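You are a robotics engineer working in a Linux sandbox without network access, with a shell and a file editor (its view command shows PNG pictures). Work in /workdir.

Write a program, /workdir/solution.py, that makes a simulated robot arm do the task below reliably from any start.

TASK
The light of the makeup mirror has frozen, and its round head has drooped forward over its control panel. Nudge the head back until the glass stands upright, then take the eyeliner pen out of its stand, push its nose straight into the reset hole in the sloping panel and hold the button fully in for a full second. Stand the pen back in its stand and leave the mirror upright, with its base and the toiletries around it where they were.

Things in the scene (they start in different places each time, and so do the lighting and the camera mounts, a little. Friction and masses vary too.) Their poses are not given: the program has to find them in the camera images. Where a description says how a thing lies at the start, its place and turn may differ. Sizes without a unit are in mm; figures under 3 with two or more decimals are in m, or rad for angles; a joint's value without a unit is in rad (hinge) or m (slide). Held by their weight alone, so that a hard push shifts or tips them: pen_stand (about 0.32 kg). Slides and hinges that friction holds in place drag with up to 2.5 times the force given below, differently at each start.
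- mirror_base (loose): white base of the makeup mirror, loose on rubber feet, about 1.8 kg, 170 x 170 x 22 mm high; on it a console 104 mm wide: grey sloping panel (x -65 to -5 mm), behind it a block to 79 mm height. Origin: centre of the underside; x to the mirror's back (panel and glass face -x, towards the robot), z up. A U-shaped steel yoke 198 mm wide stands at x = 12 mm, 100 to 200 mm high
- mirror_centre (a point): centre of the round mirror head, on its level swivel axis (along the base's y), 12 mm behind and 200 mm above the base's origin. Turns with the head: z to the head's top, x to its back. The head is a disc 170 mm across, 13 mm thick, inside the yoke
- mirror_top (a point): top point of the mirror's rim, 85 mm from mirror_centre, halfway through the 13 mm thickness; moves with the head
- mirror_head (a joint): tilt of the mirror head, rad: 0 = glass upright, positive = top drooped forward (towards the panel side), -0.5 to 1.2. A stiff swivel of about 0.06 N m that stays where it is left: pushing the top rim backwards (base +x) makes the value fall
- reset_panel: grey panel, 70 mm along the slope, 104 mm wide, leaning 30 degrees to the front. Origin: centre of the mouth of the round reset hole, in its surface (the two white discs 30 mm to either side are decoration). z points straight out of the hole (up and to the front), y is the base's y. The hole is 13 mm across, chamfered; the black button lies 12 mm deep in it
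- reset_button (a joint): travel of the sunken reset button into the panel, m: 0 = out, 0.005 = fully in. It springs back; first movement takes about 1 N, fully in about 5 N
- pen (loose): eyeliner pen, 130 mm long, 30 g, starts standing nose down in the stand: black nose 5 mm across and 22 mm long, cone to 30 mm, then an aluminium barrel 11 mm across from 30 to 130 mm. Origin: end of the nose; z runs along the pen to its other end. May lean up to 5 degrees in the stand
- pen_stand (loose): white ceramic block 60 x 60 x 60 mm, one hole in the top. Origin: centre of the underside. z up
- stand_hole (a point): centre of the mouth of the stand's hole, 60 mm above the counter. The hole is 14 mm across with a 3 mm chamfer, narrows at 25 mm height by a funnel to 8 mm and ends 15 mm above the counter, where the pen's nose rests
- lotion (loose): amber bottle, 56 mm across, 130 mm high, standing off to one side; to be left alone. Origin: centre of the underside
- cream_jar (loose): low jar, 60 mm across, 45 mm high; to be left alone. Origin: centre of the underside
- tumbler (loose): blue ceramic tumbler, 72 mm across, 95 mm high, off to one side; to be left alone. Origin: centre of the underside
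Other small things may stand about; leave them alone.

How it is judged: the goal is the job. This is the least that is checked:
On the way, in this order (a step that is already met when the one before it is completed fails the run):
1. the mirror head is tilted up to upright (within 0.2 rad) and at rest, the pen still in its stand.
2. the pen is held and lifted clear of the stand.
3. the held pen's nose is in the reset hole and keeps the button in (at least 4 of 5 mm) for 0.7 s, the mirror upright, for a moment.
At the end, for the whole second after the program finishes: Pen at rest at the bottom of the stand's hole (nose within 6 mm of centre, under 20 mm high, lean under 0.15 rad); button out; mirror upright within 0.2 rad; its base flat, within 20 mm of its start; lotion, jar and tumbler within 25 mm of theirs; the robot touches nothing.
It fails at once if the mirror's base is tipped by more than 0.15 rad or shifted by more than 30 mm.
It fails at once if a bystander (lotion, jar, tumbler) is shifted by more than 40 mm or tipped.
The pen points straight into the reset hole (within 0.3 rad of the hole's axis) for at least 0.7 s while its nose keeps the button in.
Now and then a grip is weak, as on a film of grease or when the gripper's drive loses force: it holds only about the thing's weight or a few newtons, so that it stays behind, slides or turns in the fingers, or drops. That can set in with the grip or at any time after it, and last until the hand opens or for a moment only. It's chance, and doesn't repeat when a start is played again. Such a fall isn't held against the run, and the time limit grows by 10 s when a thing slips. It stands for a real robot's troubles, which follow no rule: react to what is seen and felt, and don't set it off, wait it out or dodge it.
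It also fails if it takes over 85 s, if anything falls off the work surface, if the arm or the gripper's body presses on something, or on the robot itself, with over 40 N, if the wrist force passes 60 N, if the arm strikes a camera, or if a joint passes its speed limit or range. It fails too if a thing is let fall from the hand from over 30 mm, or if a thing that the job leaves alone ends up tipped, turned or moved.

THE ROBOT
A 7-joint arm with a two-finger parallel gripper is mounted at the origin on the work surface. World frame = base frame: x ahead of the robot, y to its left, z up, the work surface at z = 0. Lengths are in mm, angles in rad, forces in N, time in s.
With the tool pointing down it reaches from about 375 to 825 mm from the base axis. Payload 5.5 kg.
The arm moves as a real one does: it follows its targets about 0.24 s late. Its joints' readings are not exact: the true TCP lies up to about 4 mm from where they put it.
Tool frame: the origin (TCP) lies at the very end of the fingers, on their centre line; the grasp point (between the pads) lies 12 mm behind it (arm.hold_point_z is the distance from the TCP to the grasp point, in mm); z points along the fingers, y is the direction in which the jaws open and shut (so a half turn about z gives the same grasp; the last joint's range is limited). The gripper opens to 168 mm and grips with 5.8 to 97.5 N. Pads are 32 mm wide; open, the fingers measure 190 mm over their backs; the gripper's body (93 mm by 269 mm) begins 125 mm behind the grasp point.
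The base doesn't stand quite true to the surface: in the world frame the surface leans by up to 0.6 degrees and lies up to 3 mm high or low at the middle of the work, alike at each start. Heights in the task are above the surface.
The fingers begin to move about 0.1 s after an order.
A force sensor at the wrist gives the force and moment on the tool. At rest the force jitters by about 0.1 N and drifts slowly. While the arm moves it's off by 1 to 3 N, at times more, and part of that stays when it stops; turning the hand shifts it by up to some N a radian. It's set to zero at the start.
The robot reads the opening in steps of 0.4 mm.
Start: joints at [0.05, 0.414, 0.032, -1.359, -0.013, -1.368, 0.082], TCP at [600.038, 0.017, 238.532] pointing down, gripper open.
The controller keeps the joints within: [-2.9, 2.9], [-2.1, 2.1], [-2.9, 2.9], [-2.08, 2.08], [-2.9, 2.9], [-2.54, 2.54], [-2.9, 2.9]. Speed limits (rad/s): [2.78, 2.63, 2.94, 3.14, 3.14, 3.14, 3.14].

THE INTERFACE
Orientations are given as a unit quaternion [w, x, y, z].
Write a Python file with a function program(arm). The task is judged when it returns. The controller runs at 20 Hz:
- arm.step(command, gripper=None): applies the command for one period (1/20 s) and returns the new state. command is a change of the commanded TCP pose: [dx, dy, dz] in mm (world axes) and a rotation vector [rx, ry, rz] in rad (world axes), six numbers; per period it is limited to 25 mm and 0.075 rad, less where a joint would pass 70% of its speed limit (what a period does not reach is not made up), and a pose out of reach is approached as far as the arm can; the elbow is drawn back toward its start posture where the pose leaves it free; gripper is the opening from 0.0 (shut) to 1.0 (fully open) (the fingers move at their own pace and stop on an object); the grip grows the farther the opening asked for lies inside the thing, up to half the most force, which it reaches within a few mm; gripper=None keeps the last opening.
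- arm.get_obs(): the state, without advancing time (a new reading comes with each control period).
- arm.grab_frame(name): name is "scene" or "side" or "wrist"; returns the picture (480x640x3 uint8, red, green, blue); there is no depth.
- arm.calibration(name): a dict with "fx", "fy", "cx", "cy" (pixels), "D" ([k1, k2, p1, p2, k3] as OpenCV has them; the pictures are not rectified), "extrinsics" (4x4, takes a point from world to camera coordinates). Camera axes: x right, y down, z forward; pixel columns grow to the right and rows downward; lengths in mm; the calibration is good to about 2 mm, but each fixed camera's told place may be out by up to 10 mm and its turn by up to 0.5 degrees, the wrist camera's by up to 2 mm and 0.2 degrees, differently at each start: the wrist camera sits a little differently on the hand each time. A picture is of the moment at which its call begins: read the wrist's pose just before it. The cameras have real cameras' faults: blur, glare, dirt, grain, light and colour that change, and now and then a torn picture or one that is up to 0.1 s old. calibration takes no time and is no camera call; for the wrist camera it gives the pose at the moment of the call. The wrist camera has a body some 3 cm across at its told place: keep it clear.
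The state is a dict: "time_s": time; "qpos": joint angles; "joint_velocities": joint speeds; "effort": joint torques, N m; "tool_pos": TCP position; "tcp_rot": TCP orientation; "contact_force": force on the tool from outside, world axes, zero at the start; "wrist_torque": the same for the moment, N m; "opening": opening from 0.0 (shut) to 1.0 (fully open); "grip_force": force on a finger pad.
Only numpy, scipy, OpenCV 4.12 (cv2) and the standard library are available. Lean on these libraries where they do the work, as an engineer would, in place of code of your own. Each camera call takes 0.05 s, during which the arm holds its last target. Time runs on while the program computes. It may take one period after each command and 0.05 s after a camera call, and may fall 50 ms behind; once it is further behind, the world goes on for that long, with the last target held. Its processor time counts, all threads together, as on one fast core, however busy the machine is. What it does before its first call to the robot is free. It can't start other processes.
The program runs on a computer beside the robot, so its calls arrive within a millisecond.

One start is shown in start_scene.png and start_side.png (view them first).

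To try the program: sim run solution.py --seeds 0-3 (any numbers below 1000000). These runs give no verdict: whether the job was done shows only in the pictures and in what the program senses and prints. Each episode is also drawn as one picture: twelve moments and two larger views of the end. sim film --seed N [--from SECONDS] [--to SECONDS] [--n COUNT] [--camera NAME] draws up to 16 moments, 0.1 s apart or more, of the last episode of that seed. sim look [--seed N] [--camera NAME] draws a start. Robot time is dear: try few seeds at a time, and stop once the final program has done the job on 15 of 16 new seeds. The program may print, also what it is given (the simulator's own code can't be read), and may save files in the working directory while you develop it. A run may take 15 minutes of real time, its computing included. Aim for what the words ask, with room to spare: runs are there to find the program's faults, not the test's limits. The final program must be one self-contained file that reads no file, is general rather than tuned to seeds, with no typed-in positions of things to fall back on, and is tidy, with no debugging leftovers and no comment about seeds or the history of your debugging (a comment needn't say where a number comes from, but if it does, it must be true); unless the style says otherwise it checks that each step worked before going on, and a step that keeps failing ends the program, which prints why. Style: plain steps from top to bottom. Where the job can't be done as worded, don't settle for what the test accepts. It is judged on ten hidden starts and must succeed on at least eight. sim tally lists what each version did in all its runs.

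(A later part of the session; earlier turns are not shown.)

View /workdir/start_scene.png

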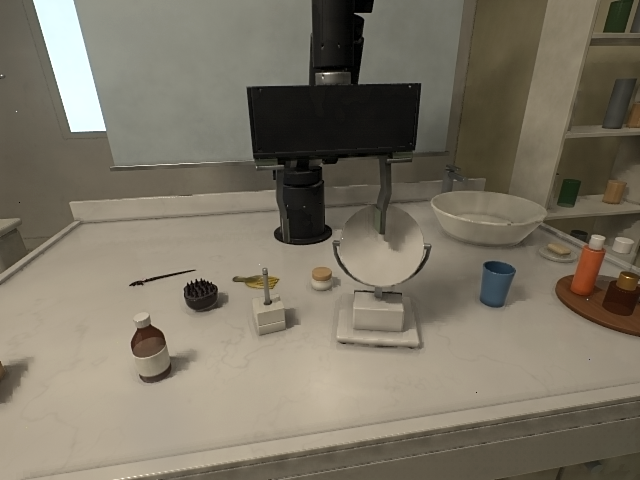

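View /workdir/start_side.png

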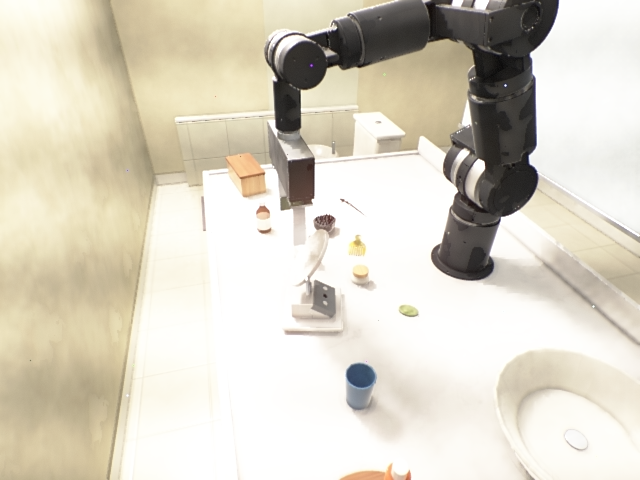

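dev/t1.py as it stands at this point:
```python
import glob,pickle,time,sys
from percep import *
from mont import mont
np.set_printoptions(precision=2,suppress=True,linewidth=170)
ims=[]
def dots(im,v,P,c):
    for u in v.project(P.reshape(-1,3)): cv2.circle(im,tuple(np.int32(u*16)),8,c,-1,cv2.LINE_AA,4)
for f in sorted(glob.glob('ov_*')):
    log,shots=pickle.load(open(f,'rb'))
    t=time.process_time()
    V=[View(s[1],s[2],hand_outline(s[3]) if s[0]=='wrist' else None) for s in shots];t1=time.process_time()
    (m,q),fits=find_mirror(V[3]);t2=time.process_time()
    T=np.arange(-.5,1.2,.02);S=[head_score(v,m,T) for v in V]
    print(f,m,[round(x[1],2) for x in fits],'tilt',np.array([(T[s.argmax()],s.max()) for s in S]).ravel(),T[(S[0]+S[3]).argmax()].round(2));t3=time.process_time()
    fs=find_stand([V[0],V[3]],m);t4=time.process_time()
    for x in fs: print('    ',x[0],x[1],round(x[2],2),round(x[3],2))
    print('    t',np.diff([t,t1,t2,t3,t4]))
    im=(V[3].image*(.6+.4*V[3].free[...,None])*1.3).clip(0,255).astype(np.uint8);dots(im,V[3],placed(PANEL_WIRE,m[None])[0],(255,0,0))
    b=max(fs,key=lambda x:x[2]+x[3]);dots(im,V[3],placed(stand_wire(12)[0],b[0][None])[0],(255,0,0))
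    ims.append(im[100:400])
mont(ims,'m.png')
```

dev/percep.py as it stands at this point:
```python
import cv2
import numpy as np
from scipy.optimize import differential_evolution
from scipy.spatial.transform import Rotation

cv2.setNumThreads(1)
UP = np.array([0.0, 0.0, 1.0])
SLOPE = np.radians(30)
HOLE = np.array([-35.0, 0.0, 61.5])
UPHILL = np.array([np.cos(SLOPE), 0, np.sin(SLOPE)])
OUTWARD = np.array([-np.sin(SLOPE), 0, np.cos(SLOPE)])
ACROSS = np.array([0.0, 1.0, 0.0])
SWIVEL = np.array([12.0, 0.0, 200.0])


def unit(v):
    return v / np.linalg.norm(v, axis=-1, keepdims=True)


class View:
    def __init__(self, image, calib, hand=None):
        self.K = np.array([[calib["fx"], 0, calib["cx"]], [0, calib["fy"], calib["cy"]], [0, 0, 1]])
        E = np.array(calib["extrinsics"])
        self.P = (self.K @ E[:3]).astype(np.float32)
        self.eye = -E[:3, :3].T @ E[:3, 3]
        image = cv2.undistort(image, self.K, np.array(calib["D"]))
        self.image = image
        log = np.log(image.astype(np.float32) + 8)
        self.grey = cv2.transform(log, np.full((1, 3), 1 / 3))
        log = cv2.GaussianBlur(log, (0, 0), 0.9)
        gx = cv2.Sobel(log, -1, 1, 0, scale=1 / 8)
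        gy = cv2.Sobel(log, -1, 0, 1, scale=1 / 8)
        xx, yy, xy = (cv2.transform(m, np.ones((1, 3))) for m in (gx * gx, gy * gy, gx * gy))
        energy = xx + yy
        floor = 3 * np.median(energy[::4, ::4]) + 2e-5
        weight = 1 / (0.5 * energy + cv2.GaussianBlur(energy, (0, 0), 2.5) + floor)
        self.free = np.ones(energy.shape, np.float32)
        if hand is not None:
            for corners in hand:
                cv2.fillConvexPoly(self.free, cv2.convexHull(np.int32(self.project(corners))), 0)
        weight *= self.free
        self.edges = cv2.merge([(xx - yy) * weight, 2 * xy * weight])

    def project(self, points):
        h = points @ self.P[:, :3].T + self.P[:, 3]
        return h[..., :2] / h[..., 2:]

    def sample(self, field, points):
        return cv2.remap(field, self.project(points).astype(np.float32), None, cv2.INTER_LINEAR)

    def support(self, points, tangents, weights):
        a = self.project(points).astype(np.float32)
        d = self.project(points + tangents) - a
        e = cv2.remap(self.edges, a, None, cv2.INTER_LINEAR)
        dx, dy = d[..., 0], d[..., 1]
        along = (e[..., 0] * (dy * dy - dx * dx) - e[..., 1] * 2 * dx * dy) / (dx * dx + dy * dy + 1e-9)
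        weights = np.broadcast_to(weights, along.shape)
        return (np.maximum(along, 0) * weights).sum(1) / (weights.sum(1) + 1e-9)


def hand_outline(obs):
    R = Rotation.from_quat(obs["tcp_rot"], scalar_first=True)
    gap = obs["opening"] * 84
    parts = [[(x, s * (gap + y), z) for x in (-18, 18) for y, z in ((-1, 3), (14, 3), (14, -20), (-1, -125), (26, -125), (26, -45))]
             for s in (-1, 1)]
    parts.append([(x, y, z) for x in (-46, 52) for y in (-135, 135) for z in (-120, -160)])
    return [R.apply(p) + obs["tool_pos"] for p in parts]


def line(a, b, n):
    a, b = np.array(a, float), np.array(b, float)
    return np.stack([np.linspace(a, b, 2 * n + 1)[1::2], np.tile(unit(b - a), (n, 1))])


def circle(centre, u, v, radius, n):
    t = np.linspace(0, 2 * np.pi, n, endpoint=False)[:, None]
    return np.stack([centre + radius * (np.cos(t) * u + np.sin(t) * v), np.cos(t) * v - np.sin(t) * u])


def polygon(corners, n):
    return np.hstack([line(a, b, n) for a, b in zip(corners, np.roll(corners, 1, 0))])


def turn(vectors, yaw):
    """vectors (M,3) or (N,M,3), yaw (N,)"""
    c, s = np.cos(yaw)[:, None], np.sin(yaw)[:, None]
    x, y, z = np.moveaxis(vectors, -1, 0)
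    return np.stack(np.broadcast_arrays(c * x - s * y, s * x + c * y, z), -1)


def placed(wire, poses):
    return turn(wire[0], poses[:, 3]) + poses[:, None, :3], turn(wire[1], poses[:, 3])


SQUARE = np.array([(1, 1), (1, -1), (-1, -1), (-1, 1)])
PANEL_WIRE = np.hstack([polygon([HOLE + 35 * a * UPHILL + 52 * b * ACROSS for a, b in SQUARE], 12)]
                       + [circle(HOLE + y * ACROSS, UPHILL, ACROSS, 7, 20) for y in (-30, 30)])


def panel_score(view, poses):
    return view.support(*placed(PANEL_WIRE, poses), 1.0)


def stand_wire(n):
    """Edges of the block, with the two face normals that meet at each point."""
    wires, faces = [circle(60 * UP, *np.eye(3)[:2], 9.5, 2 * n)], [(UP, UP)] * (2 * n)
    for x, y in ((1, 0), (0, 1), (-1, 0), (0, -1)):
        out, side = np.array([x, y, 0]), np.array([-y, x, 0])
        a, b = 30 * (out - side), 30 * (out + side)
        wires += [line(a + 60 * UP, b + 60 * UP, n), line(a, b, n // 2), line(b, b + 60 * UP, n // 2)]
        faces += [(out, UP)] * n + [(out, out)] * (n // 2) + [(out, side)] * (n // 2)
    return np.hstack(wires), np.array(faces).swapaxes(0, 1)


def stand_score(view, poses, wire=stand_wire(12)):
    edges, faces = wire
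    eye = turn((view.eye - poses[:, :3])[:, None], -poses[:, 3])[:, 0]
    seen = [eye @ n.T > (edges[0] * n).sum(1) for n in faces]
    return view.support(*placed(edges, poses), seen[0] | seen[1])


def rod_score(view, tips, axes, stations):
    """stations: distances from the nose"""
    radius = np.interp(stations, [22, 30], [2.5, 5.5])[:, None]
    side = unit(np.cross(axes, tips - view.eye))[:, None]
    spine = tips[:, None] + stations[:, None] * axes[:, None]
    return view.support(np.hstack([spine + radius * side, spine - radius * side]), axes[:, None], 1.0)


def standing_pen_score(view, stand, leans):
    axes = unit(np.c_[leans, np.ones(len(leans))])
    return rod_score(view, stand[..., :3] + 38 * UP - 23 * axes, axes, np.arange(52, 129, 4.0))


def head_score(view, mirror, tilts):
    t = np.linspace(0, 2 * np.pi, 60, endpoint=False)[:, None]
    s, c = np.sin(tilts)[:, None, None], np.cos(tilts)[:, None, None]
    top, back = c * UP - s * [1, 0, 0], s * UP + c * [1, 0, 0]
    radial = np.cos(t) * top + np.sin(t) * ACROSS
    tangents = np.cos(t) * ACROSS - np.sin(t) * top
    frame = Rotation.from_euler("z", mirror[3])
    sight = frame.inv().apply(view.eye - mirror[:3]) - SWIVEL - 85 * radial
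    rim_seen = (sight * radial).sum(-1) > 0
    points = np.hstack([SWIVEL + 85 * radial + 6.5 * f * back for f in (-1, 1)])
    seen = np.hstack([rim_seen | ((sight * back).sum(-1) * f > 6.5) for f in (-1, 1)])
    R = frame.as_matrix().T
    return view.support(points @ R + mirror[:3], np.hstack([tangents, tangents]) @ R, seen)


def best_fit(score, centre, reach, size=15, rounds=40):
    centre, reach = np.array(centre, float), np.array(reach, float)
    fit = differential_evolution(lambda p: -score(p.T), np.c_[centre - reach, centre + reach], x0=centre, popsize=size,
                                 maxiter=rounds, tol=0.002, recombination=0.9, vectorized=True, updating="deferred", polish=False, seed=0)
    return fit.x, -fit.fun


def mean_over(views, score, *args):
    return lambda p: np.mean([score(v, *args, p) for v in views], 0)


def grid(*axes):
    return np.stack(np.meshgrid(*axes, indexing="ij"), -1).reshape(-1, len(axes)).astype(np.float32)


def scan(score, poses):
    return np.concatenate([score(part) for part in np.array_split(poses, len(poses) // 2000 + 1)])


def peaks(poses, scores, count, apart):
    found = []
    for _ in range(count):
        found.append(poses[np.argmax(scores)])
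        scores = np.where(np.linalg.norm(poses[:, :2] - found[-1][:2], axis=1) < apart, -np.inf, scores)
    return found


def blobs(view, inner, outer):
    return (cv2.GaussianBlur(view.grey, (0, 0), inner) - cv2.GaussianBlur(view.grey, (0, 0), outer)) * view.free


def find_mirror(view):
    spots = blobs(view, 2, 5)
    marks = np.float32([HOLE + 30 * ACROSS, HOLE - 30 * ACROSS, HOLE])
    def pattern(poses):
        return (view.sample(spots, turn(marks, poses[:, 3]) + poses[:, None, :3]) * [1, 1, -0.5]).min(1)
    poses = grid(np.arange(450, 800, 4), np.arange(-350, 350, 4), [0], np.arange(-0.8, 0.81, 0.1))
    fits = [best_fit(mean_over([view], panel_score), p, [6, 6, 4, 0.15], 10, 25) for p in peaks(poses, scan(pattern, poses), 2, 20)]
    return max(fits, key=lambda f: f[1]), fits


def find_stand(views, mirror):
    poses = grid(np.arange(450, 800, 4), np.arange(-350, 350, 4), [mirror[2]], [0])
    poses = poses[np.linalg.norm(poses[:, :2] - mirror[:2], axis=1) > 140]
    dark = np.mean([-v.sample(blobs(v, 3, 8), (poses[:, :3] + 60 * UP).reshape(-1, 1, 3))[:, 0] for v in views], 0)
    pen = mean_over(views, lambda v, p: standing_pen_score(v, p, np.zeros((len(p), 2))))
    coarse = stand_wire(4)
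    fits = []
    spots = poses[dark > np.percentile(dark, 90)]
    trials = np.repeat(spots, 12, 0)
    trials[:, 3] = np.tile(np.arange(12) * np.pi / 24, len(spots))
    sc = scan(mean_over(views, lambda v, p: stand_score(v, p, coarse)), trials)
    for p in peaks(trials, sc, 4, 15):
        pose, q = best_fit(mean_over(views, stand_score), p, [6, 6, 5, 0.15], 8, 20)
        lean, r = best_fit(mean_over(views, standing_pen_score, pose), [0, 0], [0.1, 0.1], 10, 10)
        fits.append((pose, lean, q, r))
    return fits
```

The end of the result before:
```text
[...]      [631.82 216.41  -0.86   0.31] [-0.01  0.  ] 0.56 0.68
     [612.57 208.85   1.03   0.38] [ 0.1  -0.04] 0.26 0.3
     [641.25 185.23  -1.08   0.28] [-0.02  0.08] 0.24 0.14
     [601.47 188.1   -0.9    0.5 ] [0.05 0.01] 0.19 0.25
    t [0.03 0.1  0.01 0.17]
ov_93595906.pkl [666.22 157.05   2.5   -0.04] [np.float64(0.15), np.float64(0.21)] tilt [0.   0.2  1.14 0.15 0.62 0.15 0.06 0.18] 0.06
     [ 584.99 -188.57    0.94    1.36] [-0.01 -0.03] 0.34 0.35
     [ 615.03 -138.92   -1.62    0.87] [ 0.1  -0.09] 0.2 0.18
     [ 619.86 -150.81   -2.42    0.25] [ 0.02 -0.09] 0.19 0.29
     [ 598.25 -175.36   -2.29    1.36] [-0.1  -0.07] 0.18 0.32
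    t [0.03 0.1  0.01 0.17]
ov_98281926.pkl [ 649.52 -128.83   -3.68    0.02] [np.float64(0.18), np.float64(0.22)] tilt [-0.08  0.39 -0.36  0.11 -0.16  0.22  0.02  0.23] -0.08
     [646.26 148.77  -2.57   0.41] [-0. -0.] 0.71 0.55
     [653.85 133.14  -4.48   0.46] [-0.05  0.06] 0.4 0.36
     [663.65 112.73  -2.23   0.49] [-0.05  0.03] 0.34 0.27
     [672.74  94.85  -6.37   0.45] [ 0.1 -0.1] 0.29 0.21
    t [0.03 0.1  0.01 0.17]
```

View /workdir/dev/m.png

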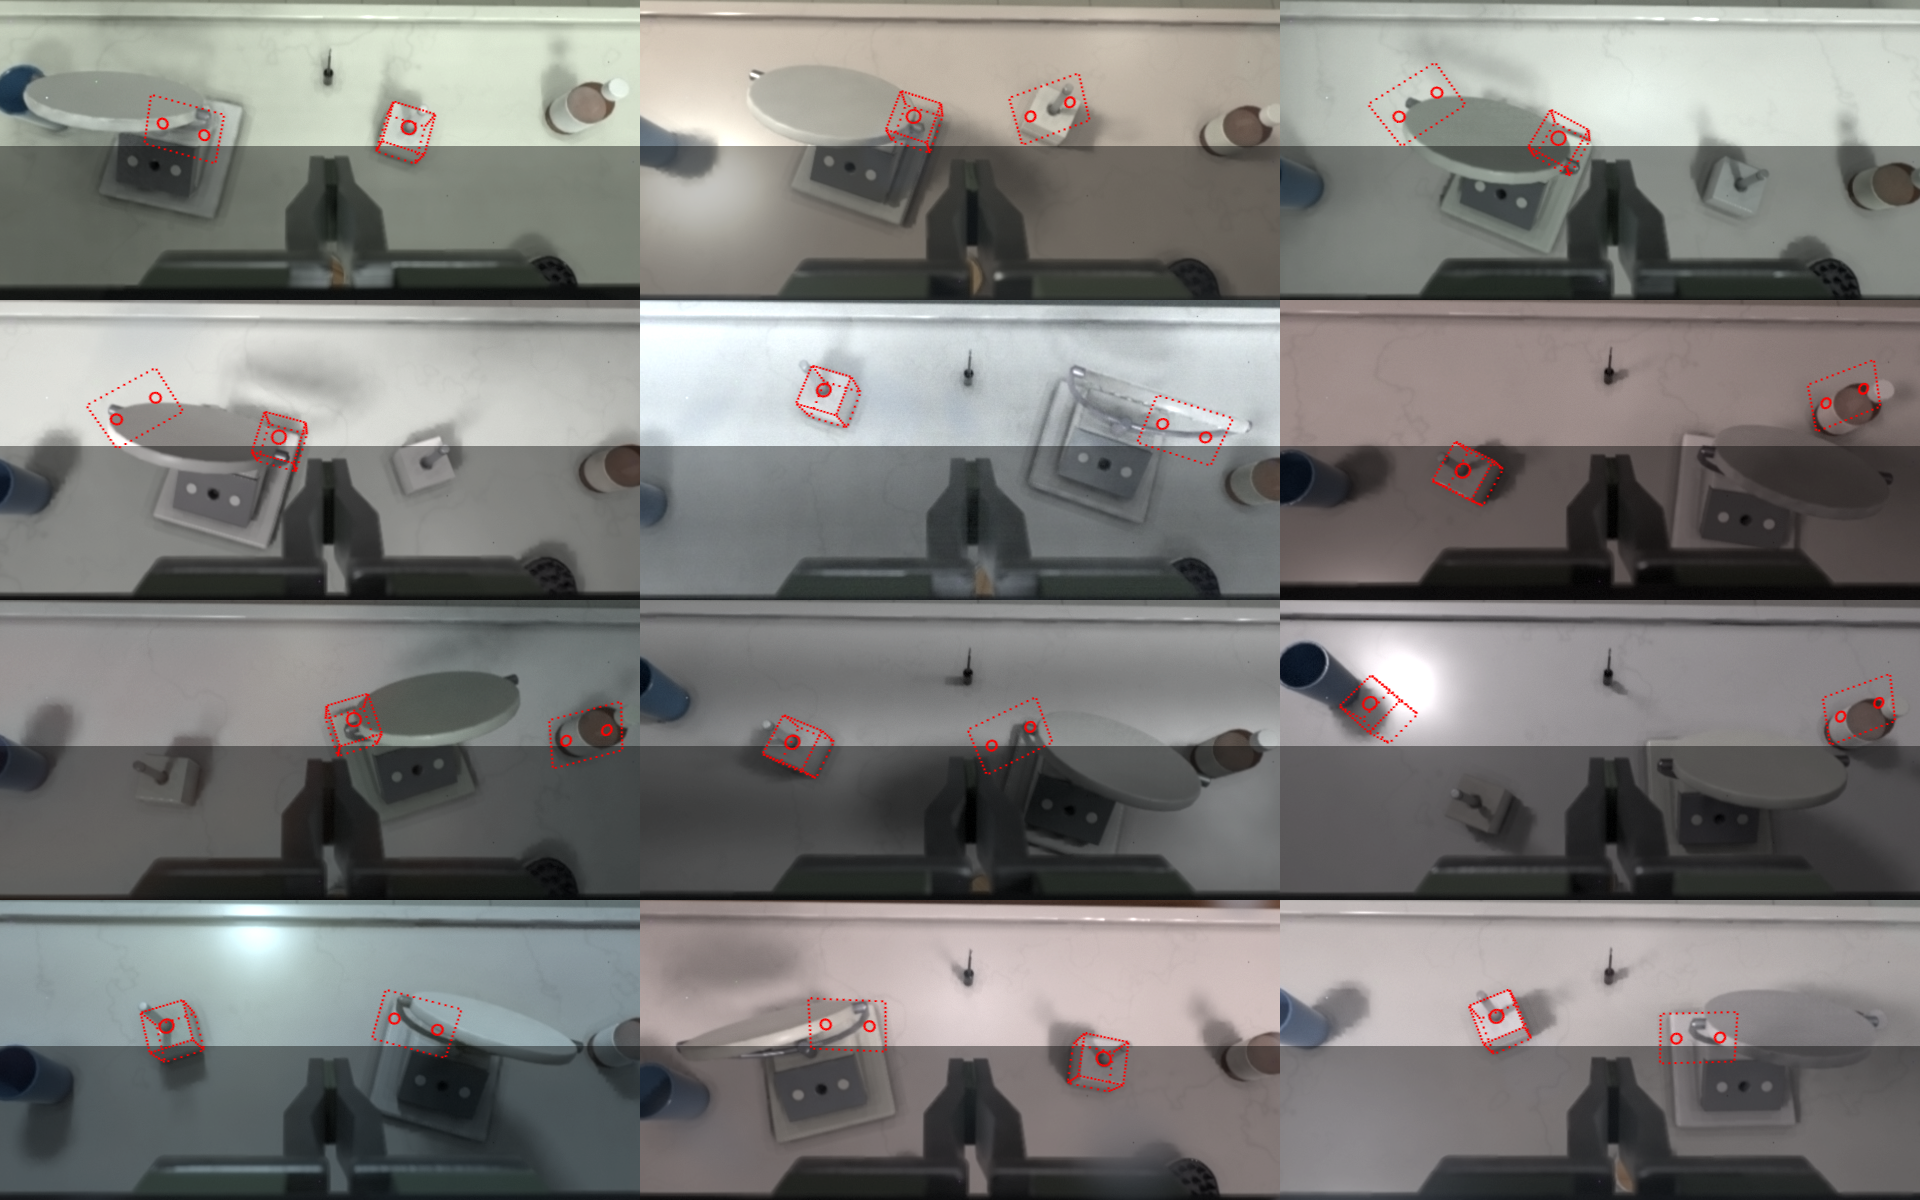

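```bash
cd /workdir/dev; sed -i 's/for x in (-46, 52) for y in (-135, 135) for z in (-120, -160)/for x in (-46, 30) for y in (-135, 135) for z in (-135, -180)/' percep.py;  OMP_NUM_THREADS=1 python3 t1.py | grep -v "  t "
```

View /workdir/dev/m.png

```text
ov_101707006.pkl [609.98 218.4    3.36  -0.22] [np.float64(0.92), np.float64(0.25)] tilt [ 0.56  0.47 -0.08  0.26  0.6   0.42  0.6   0.37] 0.56
     [ 628.76 -117.47   -1.63    1.24] [-0.   -0.02] 0.6 0.28
     [ 672.77 -108.69   -1.39    1.34] [-0.05  0.09] 0.26 0.24
     [ 666.73 -347.8     3.49    1.44] [0.09 0.1 ] 0.23 0.09
     [ 643.85 -119.96    8.16    1.26] [-0.01  0.04] 0.28 0.23
ov_103734520.pkl [606.3  141.79  -1.36  -0.31] [np.float64(0.8), np.float64(0.16)] tilt [0.68 0.53 0.84 0.49 0.64 0.37 0.72 0.55] 0.7
     [ 655.76 -126.47   -5.3     1.12] [-0. -0.] 0.75 0.65
     [ 637.7  -161.03   -6.3     1.06] [0.08 0.1 ] 0.29 0.17
     [ 623.75 -104.62   -6.2     0.82] [0.04 0.  ] 0.25 0.25
     [ 676.07 -136.53   -5.7     1.12] [-0.08 -0.02] 0.28 0.36
ov_107259421.pkl [570.44 124.08  -2.19  -0.36] [np.float64(0.74), np.float64(0.36)] tilt [0.58 0.59 0.12 0.35 0.76 0.25 0.62 0.6 ] 0.6
     [ 550.14 -183.37   -5.36    1.15] [ 0.01 -0.  ] 0.62 0.65
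     [ 561.34 -146.64   -7.18    1.4 ] [0.07 0.03] 0.24 0.26
     [ 571.05 -179.99    1.65    1.2 ] [-0.1  -0.06] 0.22 0.31
     [ 580.82 -154.31   -6.78    1.2 ] [-0.1  -0.02] 0.25 0.2
ov_107524166.pkl [570.84 136.54  -0.19  -0.28] [np.float64(0.8), np.float64(0.16)] tilt [0.5  0.55 0.64 0.62 0.44 0.43 0.54 0.48] 0.52
     [ 580.38 -140.24   -3.72    0.3 ] [ 0. -0.] 0.67 0.56
     [ 596.78 -155.45    4.65    0.26] [-0.1   0.09] 0.23 0.19
     [ 614.34 -122.22   -2.47    0.63] [ 0.1 -0.1] 0.21 0.29
     [ 581.6  -178.76   -0.4     0.59] [-0.1  0.1] 0.19 0.09
ov_111622844.pkl [ 610.97 -201.49   -1.62   -0.35] [np.float64(0.81), np.float64(0.24)] tilt [0.48 0.48 0.22 0.33 0.4  0.41 0.4  0.25] 0.5
     [685.55 197.56  -4.05   1.27] [-0. -0.] 0.47 0.34
     [684.9  225.55   1.24   0.78] [ 0.02 -0.09] 0.19 0.06
     [ 508.07 -296.34    3.18    1.15] [-0.07 -0.09] 0.2 0.06
     [671.87 161.2   -4.66   1.15] [0.   0.09] 0.19 0.14
ov_68094566.pkl [ 538.32 -191.41   -3.93   -0.16] [np.float64(0.7), np.float64(0.21)] tilt [0.66 0.43 0.18 0.36 0.7  0.53 0.7  0.54] 0.7
     [570.34 189.74  -1.87   1.11] [-0.   -0.02] 0.68 0.62
     [ 647.47 -336.63   -1.04    0.64] [-0.04  0.03] 0.25 0.16
     [588.1  151.19  -8.6    0.86] [0.   0.06] 0.23 0.41
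     [575.87 349.61  -8.87   0.39] [0.09 0.1 ] 0.26 0.27
ov_71250612.pkl [ 602.78 -115.18    1.94    0.29] [np.float64(0.7), np.float64(0.18)] tilt [0.58 0.39 0.12 0.16 0.64 0.51 0.68 0.45] 0.6
     [560.44 216.13  -2.31   1.48] [ 0.   -0.01] 0.57 0.71
     [551.89 176.62   2.89   1.27] [-0.  -0.1] 0.24 0.13
     [607.06 175.17   3.92   1.22] [0.1  0.02] 0.21 0.28
     [571.67 203.59   1.99   1.45] [-0.05  0.02] 0.22 0.52
ov_73476641.pkl [ 549.98 -149.38   -3.97   -0.31] [np.float64(0.66), np.float64(0.12)] tilt [0.7  0.39 0.88 0.5  0.64 0.38 0.72 0.48] 0.72
     [610.3  235.31  -5.19   1.17] [-0.01 -0.04] 0.59 0.36
     [ 593.43 -351.56   -7.26    0.27] [0.01 0.02] 0.27 0.1
     [620.81 260.01  -8.97   1.14] [ 0.04 -0.1 ] 0.3 0.13
     [617.95 255.36  -5.7    1.2 ] [ 0.05 -0.09] 0.33 0.2
ov_76841506.pkl [ 540.72 -150.86   -3.99    0.01] [np.float64(0.61), np.float64(0.34)] tilt [0.56 0.34 0.76 0.68 0.64 0.36 0.62 0.32] 0.62
     [528.9  169.58  -0.79   1.21] [-0.02 -0.  ] 0.59 0.58
     [664.57 345.2   -8.98   0.88] [0.07 0.03] 0.24 0.2
     [523.98 157.13  -1.12   1.19] [-0.01  0.02] 0.3 0.35
     [513.89 138.62   0.96   0.89] [ 0.08 -0.02] 0.24 0.28
ov_84204696.pkl [ 581.8  -166.61    0.14   -0.28] [np.float64(0.85), np.float64(0.23)] tilt [0.56 0.43 0.64 0.52 0.62 0.48 0.56 0.37] 0.56
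     [631.79 216.48  -0.7    0.31] [-0.01  0.  ] 0.61 0.68
     [615.46 212.25  -4.78   0.32] [ 0.08 -0.07] 0.31 0.36
     [574.84 199.78   3.1    0.29] [ 0.03 -0.02] 0.28 0.15
     [597.36 198.15  -1.9    0.56] [ 0.1  -0.09] 0.26 0.25
ov_93595906.pkl [578.04 195.82   3.95   0.24] [np.float64(0.83), np.float64(0.19)] tilt [0.48 0.55 0.06 0.26 0.58 0.34 0.38 0.39] 0.48
     [ 584.41 -189.19   -1.02    1.44] [-0.   -0.02] 0.54 0.58
     [ 615.16 -138.68   -0.06    0.88] [ 0.1  -0.09] 0.22 0.18
     [ 592.51 -174.38    6.98    1.45] [-0.03 -0.07] 0.24 0.4
     [ 598.89 -139.85    8.94    1.3 ] [-0.03  0.1 ] 0.22 0.2
ov_98281926.pkl [ 583.11 -187.32   -3.99    0.  ] [np.float64(0.75), np.float64(0.19)] tilt [0.68 0.51 0.86 0.47 0.7  0.26 0.72 0.47] 0.72
     [646.21 148.81  -2.83   0.42] [-0.01 -0.01] 0.72 0.55
     [653.93 132.94  -3.68   0.46] [-0.05  0.06] 0.41 0.36
     [663.77 112.57  -1.94   0.49] [-0.05  0.03] 0.34 0.27
     [673.38  94.25   0.26   0.45] [ 0.09 -0.1 ] 0.29 0.2
```

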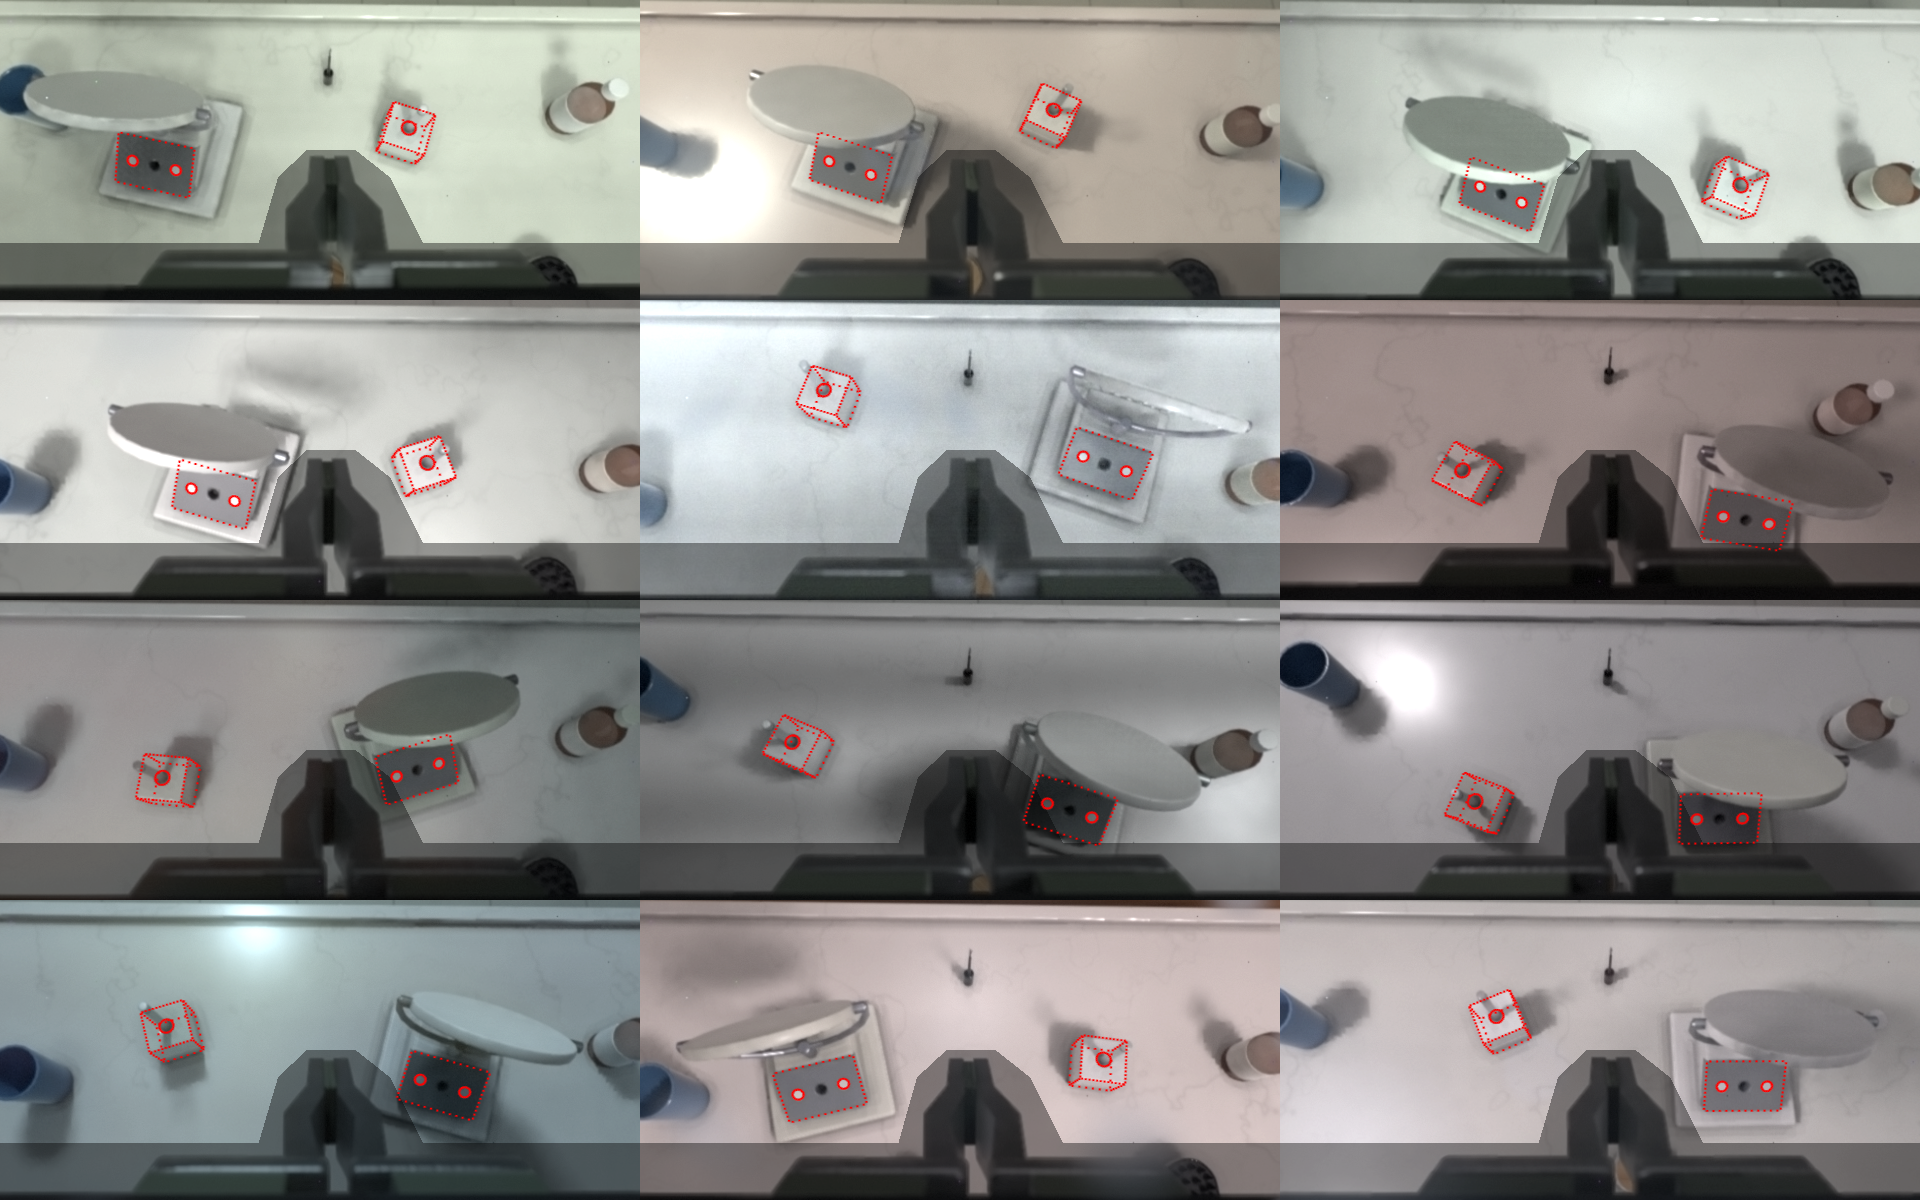

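```bash
cd /workdir/dev; cat > wrap.py <<'E'


_program = program
def program(arm):
    import pickle, time, traceback
    np.set_printoptions(precision=2, suppress=True, linewidth=170)
    class W:
        hold_point_z = arm.hold_point_z
        log, shots = [], []
        def step(s, c, gripper=None):
            o = arm.step(c, gripper); s.log.append(dict(o, cmd=np.array(c), g=gripper)); return o
        def get_obs(s): return arm.get_obs()
        def calibration(s, n): return arm.calibration(n)
        def grab_frame(s, n):
            k, o = arm.calibration(n), arm.get_obs(); im = arm.grab_frame(n); s.shots.append((n, im, k, o)); return im
    w = W()
    try:
        _program(w)
    except Exception:
        print(traceback.format_exc())
    tag = int(w.shots[0][1].sum()) % 100000
    print("LOG", tag)
    pickle.dump((w.log, w.shots), open(f"/workdir/dev/log_{tag}.pkl", "wb"))
E
cat > mot.py <<'E'

def ori(yaw, pitch):
    return Rotation.from_euler("ZYX", [yaw, -pitch, np.pi])

def at(pose, local):
    return pose[:3] + Rotation.from_euler("z", pose[3]).apply(local)

class Hand:
    def __init__(s, arm):
        s.arm = arm; s.sync()
    def sync(s):
        s.obs = s.arm.get_obs(); s.p = np.array(s.obs["tool_pos"]); s.R = Rotation.from_quat(s.obs["tcp_rot"], scalar_first=True)
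    def step(s, p, R, g=None):
        s.obs = s.arm.step(np.r_[p - s.p, (R * s.R.inv()).as_rotvec()], g); s.p, s.R = np.array(p, float), R
    def wait(s, t, g=None):
        for _ in range(round(t * 20)): s.step(s.p, s.R, g)
    def move(s, p, R=None, g=None, speed=220):
        R = R or s.R
        p0, R0 = s.p, s.R; d = p - p0; r = (R * R0.inv()).as_rotvec()
        n = int(20 * max(0.15 + np.linalg.norm(d) / speed, np.linalg.norm(r) / 0.85)) + 1
        for k in np.linspace(0, 1, n + 1)[1:]:
            k = k * k * (3 - 2 * k); s.step(p0 + d * k, Rotation.from_rotvec(r * k) * R0, g)
    def settle(s):
        s.wait(0.45)
        print(f"  t={s.obs['time_s']:.1f} err", s.obs["tool_pos"] - s.p, (Rotation.from_quat(s.obs["tcp_rot"], scalar_first=True) * s.R.inv()).as_rotvec() * 57, "q", s.obs["qpos"], "F", s.obs["contact_force"], round(s.obs["opening"] * 168, 1), round(s.obs["grip_force"], 1))
    def look(s, n="wrist"):
        k, o = s.arm.calibration(n), s.arm.get_obs()
        return View(s.arm.grab_frame(n), k, hand_outline(o) if n == "wrist" else None)

def program(arm):
    h = Hand(arm)
    h.move(h.p + [0, 0, 130]); h.wait(.1, 0.); h.settle()
    A = h.look()
    h.move(np.array([430, 0, 390.]), ori(0, .44), 0.); h.settle()
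    B = h.look()
    (m, q), _ = find_mirror(B)
    st, lean, q1, q2 = max(find_stand([A, B], m), key=lambda f: 2 * f[2] + f[3])
    T = np.arange(-.5, 1.2, .01); th = T[mean_over([A, B], head_score, m)(T).argmax()]
    print("mirror", m, q, "tilt", th, "stand", st, lean, q1, q2)
    def rim(t): return at(m, SWIVEL + [-85 * np.sin(t) - 6.5 * np.cos(t) - 16, 0, 85 * np.cos(t) - 6.5 * np.sin(t) - 14])
    fwd = at(m, [1, 0, 0]) - m[:3]
    h.move(rim(th) - 25 * fwd + [0, 0, 70], ori(m[3], 0)); h.settle()
    C = h.look()
    m, q = best_fit(mean_over([B, C], panel_score), m, [5, 5, 5, .05]); th = T[mean_over([A, B, C], head_score, m)(T).argmax()]; print(m, q, th)
    h.move(rim(th) - 20 * fwd); h.move(rim(th + .05), speed=60)
    for k in np.linspace(0, 1, 36): h.step(rim((th + .05) * (1 - k * k * (3 - 2 * k))), h.R)
    h.settle()
    h.move(h.p - 25 * fwd); h.move(at(m, [-90, 0, 320])); h.settle()
    D = h.look(); h.look("scene"); h.look("side")
    m, q = best_fit(mean_over([D], panel_score), m, [5, 5, 5, .05]); s = head_score(D, m, T); print("after", m, q, T[s.argmax()], s.max())
    al = np.radians(24)
    yaw = m[3] + np.sign(np.cross(fwd, st[:3] - m[:3])[2]) * np.pi / 2
    yaw = np.sign(st[1] - m[1]) * np.pi / 2
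    Rg = ori(yaw, -al)
    tip = np.array([0, 0, -11.5]) + 85 * np.array([np.sin(al), 0, np.cos(al)])
    def pose(t, R): return t - R.apply(tip)
    h.move(pose(st[:3] + [0, 0, 200], Rg), Rg, 0.3); h.move(pose(st[:3] + [0, 0, 90], Rg)); h.settle()
    E = h.look(); h.look("scene")
    for vs in ([A, B, E], [E]):
        st, q1 = best_fit(mean_over(vs, stand_score), st, [6, 6, 6, .1]); lean, q2 = best_fit(mean_over(vs, standing_pen_score, st), [0, 0], [.1, .1]); print("stand", st, lean, q1, q2)
    h.move(pose(st[:3] + [0, 0, 15], Rg)); h.settle(); h.look()
    h.wait(.4, 0.); h.settle(); h.look()
    h.move(h.p + [0, 0, 75], speed=100); h.settle(); h.look(); h.look("scene"); h.look("side")
    Rp = ori(m[3], SLOPE - al); n = at(m, OUTWARD) - m[:3]
    side = np.sign(st[1] - m[1])
    h.move(h.p + [0, 0, 50])
    h.move(pose(at(m, [-80, side * 150, 140]), Rp), Rp)
    h.move(pose(at(m, HOLE + 50 * OUTWARD), Rp)); h.move(pose(at(m, HOLE + 15 * OUTWARD), Rp)); h.settle()
    F = h.look(); h.look("scene"); h.look("side")
    m, q = best_fit(mean_over([F], panel_score), m, [5, 5, 5, .05]); print("hover", m, q)
    h.move(pose(at(m, HOLE + 8 * OUTWARD), Rp)); h.settle(); f0 = np.array(h.obs["contact_force"]); t0 = h.obs["time_s"]
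    for i in range(200):
        f = (h.obs["contact_force"] - f0) @ n; dep = (at(m, HOLE) - h.obs["tool_pos"] - Rp.apply(tip)) @ n
        if f > 8 or dep > 22: break
        h.step(h.p - n * (0.5 if dep < 7 and f < 2 else 0.15), Rp)
    h.wait(.6); h.settle(); h.look(); print("press", t0, dep, f)
    h.move(pose(at(m, HOLE + 50 * OUTWARD), Rp), speed=80); h.settle(); h.look()
    h.move(pose(at(m, [-80, side * 150, 140]), Rp), Rp)
    h.move(pose(st[:3] + [0, 0, 140], Rg), Rg); h.move(pose(st[:3] + [0, 0, 75], Rg), Rg); h.settle(); h.look()
    h.move(pose(st[:3] + [0, 0, 17], Rg), speed=35); h.settle()
    h.wait(.5, .3); h.move(h.p + [0, 0, 80]); h.settle(); h.look()
E
cat percep.py mot.py wrap.py > p3.py; cd ..; sim run dev/p3.py --seeds 0-2
```

```text
seed 0: ran (38.39 s, 0.34 s of it while the program computed)
  peaks (forces smoothed over 0.04 s; joint_speed as a share of its limit): {'wrist_N': 14.22, 'joint_speed': 0.43}
  printed:
      t=1.3 err [0.05 0.05 0.15] [ 0.   -0.07  0.01] q [ 0.02  0.39  0.08 -1.08 -0.03 -1.68  0.09] F [-0.13 -0.1   0.01] 78.9 0.0
      t=2.8 err [ 1.38 -0.95  0.19] [-0.04  0.24 -0.15] q [ 0.22 -0.37 -0.03 -1.91 -0.1  -1.18  0.21] F [-0.04  0.28 -0.83] 0.4 0.0
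    mirror [612.52 196.72   3.99  -0.19] 0.9725590140577293 tilt 0.5300000000000009 stand [ 651.   -130.71   -0.98    0.23] [-0.  0.] 0.5986953779369922 0.32484798190353725
      t=4.8 err [-0.26  0.61  1.77] [ 0.02 -0.28  0.21] q [ 0.31  0.3   0.2  -1.29 -0.06 -1.55  0.69] F [-0.14  0.18  0.05] 0.4 0.0
    [610.74 194.93   8.95  -0.19] 0.5300330174482779 0.5200000000000009
      t=8.0 err [ 0.38 -0.15  0.55] [-0.03 -0.07  0.04] q [ 0.31  0.45  0.12 -1.19 -0.05 -1.5   0.61] F [-1.22  0.12 -0.97] 0.4 0.6
      t=9.3 err [ 1.32 -0.39 -0.66] [-0.03 -0.03 -0.03] q [ 0.4   0.3   0.08 -1.29 -0.02 -1.54  0.67] F [0.18 0.01 0.  ] 0.4 0.0
    after [611.96 198.46   4.12  -0.19] 0.8589314212836563 0.0600000000000005 0.4853493257838682
      t=12.4 err [0.34 0.16 0.96] [-0.01  0.02  0.08] q [-0.43  0.72  0.09 -1.07  0.33 -1.51  1.16] F [-0.05 -0.03 -0.08] 50.5 0.0
    stand [ 652.95 -130.72   -2.92    0.21] [ 0.02 -0.02] 0.5328148597965648 0.40969565684000187
    stand [ 654.13 -129.52   -5.4     0.23] [ 0.01 -0.03] 0.5714189884467862 0.8207109287962175
      t=13.6 err [ 0.53 -0.21  1.6 ] [-0.06 -0.05  0.06] q [-0.46  0.78  0.15 -1.17  0.29 -1.36  1.14] F [ 0.31 -0.39 -0.34] 50.5 0.0
      t=14.5 err [ 0.28 -0.05  0.48] [-0.06  0.01  0.  ] q [-0.48  0.77  0.18 -1.18  0.27 -1.35  1.15] F [ 0.14 -0.41 -0.36] 10.0 48.7
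      t=15.9 err [ 0.09  0.04 -0.33] [-0.04  0.04  0.  ] q [-0.51  0.7   0.24 -1.11  0.24 -1.48  1.21] F [ 0.23  0.11 -0.77] 10.0 48.7
      t=19.9 err [ 0.62 -0.78  1.82] [-0.09 -0.16  0.02] q [ 0.36  0.32  0.19 -1.76 -0.16 -0.99  0.81] F [-0.15  0.2  -0.35] 10.0 48.7
    hover [609.84 198.12  -0.84  -0.19] 0.9569658057451651
      t=20.8 err [ 0.11 -0.01  0.73] [-0.02 -0.04  0.01] q [ 0.41  0.34  0.12 -1.76 -0.13 -0.97  0.79] F [ 0.    0.17 -0.24] 10.0 48.7
      t=28.0 err [0.02 0.05 0.86] [-0.01 -0.03 -0.  ] q [ 0.54  0.44 -0.07 -1.7  -0.05 -0.92  0.7 ] F [-6.78  0.87 12.33] 10.0 48.7
    press 20.7917 21.91195311385195 9.075708218784687
      t=29.6 err [-0.49 -0.74 -0.85] [-0.08  0.06 -0.02] q [ 0.6   0.33 -0.08 -1.7  -0.05 -1.04  0.74] F [-0.36  0.33 -0.72] 10.0 48.7
      t=33.2 err [-0.17  0.27 -0.5 ] [0.03 0.15 0.08] q [-0.39  0.76  0.02 -1.06  0.37 -1.49  1.13] F [ 0.9  -0.25 -0.46] 10.0 48.8
      t=35.5 err [-0.04  0.11 -0.41] [-0.02  0.07  0.03] q [-0.48  0.77  0.17 -1.17  0.28 -1.36  1.15] F [ 0.21 -0.8  -0.4 ] 10.0 48.7
      t=37.0 err [-0.09  0.12 -1.43] [-0.02  0.08 -0.  ] q [-0.51  0.7   0.23 -1.1   0.25 -1.49  1.22] F [ 0.53 -0.56 -0.51] 50.5 0.0
    LOG 63477
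seed 1: ran (36.93 s, 0.33 s of it while the program computed)
  peaks (forces smoothed over 0.04 s; joint_speed as a share of its limit): {'wrist_N': 18.44, 'joint_speed': 0.43}
  printed:
      t=1.3 err [0.05 0.08 0.14] [ 0.   -0.06  0.01] q [ 0.02  0.39  0.08 -1.08 -0.03 -1.68  0.09] F [0.14 0.22 0.48] 78.9 0.0
      t=2.8 err [ 1.37 -0.95  0.19] [-0.04  0.24 -0.14] q [ 0.22 -0.37 -0.03 -1.91 -0.1  -1.18  0.21] F [ 0.06  0.21 -0.18] 0.4 0.0
    mirror [ 601.76 -115.35    3.9     0.3 ] 0.8492189791577529 tilt 0.680000000000001 stand [560.65 215.44  -0.88   1.48] [ 0.   -0.01] 0.5528156449525898 0.7419041143594637
      t=4.5 err [-0.01  1.71  2.37] [ 0.01 -0.41 -0.04] q [-0.06  0.3  -0.17 -1.33  0.05 -1.51 -0.52] F [ 0.6   0.21 -0.1 ] 0.4 0.0
    [ 601.76 -115.35    3.9     0.3 ] 0.4509081436863048 0.640000000000001
      t=7.8 err [ 0.09 -0.    0.26] [ 0.03 -0.03 -0.  ] q [-0.12  0.42 -0.   -1.27  0.   -1.46 -0.43] F [-1.5   0.46  1.49] 0.4 0.7
      t=9.0 err [ 0.96 -0.33 -0.94] [ 0.02  0.01 -0.07] q [-0.16  0.27 -0.04 -1.36  0.01 -1.51 -0.49] F [ 0.17  0.01 -0.52] 0.4 0.0
    after [ 605.11 -118.14    1.45    0.3 ] 0.8975779996215678 0.08000000000000052 0.4133524733842512
      t=12.1 err [ 0.58 -0.27  2.34] [ 0.04 -0.09 -0.08] q [ 0.56  0.63  0.17 -1.33 -0.41 -1.49 -0.76] F [ 0.57  0.67 -0.14] 50.5 0.0
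    stand [560.17 214.04   2.76   1.48] [0.01 0.01] 0.4557107545989798 0.49631491001031985
    stand [557.19 211.04  -3.18   1.47] [-0.01 -0.02] 0.6226989292282452 0.947230002962803
      t=13.3 err [0.73 0.32 2.12] [ 0.1 -0.1 -0.1] q [ 0.61  0.7   0.09 -1.41 -0.39 -1.32 -0.73] F [0.37 1.01 0.09] 50.5 0.0
      t=14.2 err [ 0.18 -0.11  0.48] [ 0.05  0.01 -0.  ] q [ 0.64  0.71  0.05 -1.4  -0.36 -1.32 -0.75] F [-0.17  0.81 -0.67] 10.0 48.7
      t=15.6 err [ 0.19 -0.14  0.02] [ 0.05  0.01 -0.  ] q [ 0.66  0.65  0.01 -1.31 -0.33 -1.45 -0.82] F [ 0.04  0.54 -0.75] 10.0 48.7
      t=19.5 err [0.41 0.52 0.57] [ 0.08 -0.03  0.  ] q [-0.03  0.38 -0.26 -1.7   0.18 -0.99 -0.66] F [ 0.16 -0.33 -0.53] 10.0 48.7
    hover [ 602.91 -118.87   -3.54    0.3 ] 0.885638114929033
      t=20.4 err [ 0.29 -0.12  0.94] [ 0.02 -0.07 -0.01] q [-0.06  0.38 -0.22 -1.72  0.17 -0.96 -0.65] F [ 0.22  0.24 -0.51] 10.0 48.7
      t=26.7 err [-0.41 -0.5   0.31] [-0.    0.05 -0.01] q [-0.16  0.39 -0.08 -1.75  0.1  -0.91 -0.58] F [-6.17 -0.95 16.46] 10.0 48.7
    press 20.375 19.164034081429058 8.839442967627287
      t=28.2 err [ 0.03 -0.05 -0.3 ] [ 0.02  0.01 -0.02] q [-0.17  0.28 -0.09 -1.75  0.1  -1.03 -0.61] F [ 0.7   0.25 -0.36] 10.0 48.7
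      t=31.7 err [ 0.29 -0.51  2.12] [ 0.01 -0.05 -0.06] q [ 0.55  0.63  0.19 -1.38 -0.43 -1.45 -0.74] F [-0.24  0.78  0.07] 10.0 48.7
      t=34.1 err [-1.08 -1.11 -0.02] [-0.04  0.11 -0.02] q [ 0.64  0.71  0.04 -1.4  -0.36 -1.32 -0.76] F [ 0.53  0.47 -0.25] 10.0 48.7
      t=35.6 err [ 0.09 -0.18 -1.22] [0.03 0.05 0.  ] q [ 0.66  0.65  0.01 -1.3  -0.33 -1.46 -0.82] F [-0.02  0.63 -0.08] 50.5 0.0
    LOG 21218
seed 2: ran (37.63 s, 0.28 s of it while the program computed)
  peaks (forces smoothed over 0.04 s; joint_speed as a share of its limit): {'wrist_N': 9.73, 'joint_speed': 0.43}
  printed:
      t=1.3 err [0.04 0.05 0.15] [ 0.   -0.06  0.01] q [ 0.02  0.39  0.08 -1.08 -0.03 -1.68  0.09] F [ 0.   -0.23  0.26] 78.9 0.0
      t=2.8 err [ 1.36 -0.97  0.18] [-0.04  0.24 -0.15] q [ 0.22 -0.37 -0.03 -1.91 -0.1  -1.18  0.21] F [ 0.41  0.16 -0.21] 0.4 0.0
    mirror [605.16 138.93   3.86  -0.32] 0.8870720884585629 tilt 0.6900000000000011 stand [ 655.33 -126.54   -1.12    1.12] [-0.   -0.02] 0.6912382892785542 0.68073946009147
      t=4.6 err [-0.18  0.49  2.06] [-0.   -0.35  0.26] q [ 0.26  0.24  0.17 -1.38 -0.04 -1.51  0.74] F [0.03 0.03 0.6 ] 0.4 0.0
    [605.8  139.53   1.59  -0.32] 0.49312200780969734 0.670000000000001
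      t=7.9 err [0.22 0.11 0.59] [-0.03 -0.06  0.04] q [ 0.25  0.42  0.08 -1.27 -0.03 -1.46  0.65] F [-2.02 -1.11 -0.7 ] 0.4 0.7
      t=9.1 err [ 1.27 -0.55 -0.62] [-0.03 -0.03 -0.03] q [ 0.35  0.27  0.05 -1.35 -0.02 -1.51  0.72] F [-0.07 -0.45 -0.24] 0.4 0.0
    after [603.55 141.51  -1.69  -0.32] 0.868822089605607 -0.009999999999999565 0.5729254851338415
      t=12.1 err [0.37 0.17 1.13] [-0.01  0.01  0.07] q [-0.43  0.73  0.1  -1.06  0.33 -1.51  1.17] F [ 0.21 -0.24 -0.34] 50.5 0.0
    stand [ 655.71 -127.32   -5.89    1.12] [-0.01 -0.  ] 0.5954069932147427 0.4857472729511026
    stand [ 659.18 -121.36   -9.69    1.11] [-0.   -0.02] 0.6390819739940999 0.9262773299750096
      t=13.2 err [ 0.64 -0.37  2.1 ] [-0.08 -0.08  0.05] q [-0.45  0.78  0.15 -1.17  0.29 -1.35  1.15] F [-0.13 -0.58 -0.16] 50.5 0.0
      t=14.1 err [-0.    0.14 -0.62] [0.01 0.09 0.01] q [-0.47  0.78  0.19 -1.18  0.27 -1.34  1.16] F [-0.35 -1.01  8.01] 10.0 48.7
      t=15.5 err [ 0.06  0.   -0.34] [-0.04  0.04 -0.  ] q [-0.5   0.71  0.24 -1.11  0.24 -1.46  1.23] F [-0.19 -0.02 -0.11] 10.0 48.7
      t=19.4 err [ 0.58 -0.79  1.83] [-0.11 -0.15  0.03] q [ 0.31  0.29  0.16 -1.82 -0.15 -0.97  0.87] F [ 0.37 -0.15 -0.62] 10.0 48.8
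    hover [602.76 141.94  -3.32  -0.32] 0.8346173226400513
      t=20.2 err [ 0.14 -0.03  0.69] [-0.02 -0.04  0.  ] q [ 0.36  0.32  0.11 -1.81 -0.13 -0.95  0.85] F [-0.3  -0.04 -0.64] 10.0 48.7
      t=27.4 err [ 0.27 -0.05  0.53] [-0.02 -0.05 -0.  ] q [ 0.49  0.42 -0.09 -1.75 -0.05 -0.9   0.76] F [-2.15 -0.12  2.93] 10.0 48.7
    press 20.1833 22.00791943163473 3.657629177585803
      t=29.0 err [ 0.29 -0.35 -0.2 ] [-0.04 -0.01 -0.02] q [ 0.55  0.3  -0.1  -1.75 -0.05 -1.03  0.8 ] F [ 0.18 -0.02 -0.04] 10.0 48.7
      t=32.4 err [-0.2   0.25 -0.5 ] [0.03 0.15 0.08] q [-0.38  0.77  0.02 -1.07  0.38 -1.48  1.14] F [-0.91 -0.42 -0.94] 10.0 48.7
      t=34.8 err [-0.05  0.1  -0.4 ] [-0.02  0.07  0.02] q [-0.46  0.78  0.17 -1.17  0.28 -1.35  1.16] F [-0.37 -0.59 -0.5 ] 10.0 48.8
      t=36.3 err [-0.13  0.08 -1.45] [-0.02  0.09 -0.01] q [-0.49  0.71  0.23 -1.1   0.25 -1.48  1.23] F [-0.57  0.19 -0.26] 50.5 0.0
    LOG 32447
seed 0 drawn, picture: /workdir/pics/film_22_0.png
seed 1 drawn, picture: /workdir/pics/film_22_1.png
seed 2 drawn, picture: /workdir/pics/film_22_2.png
3 run
```

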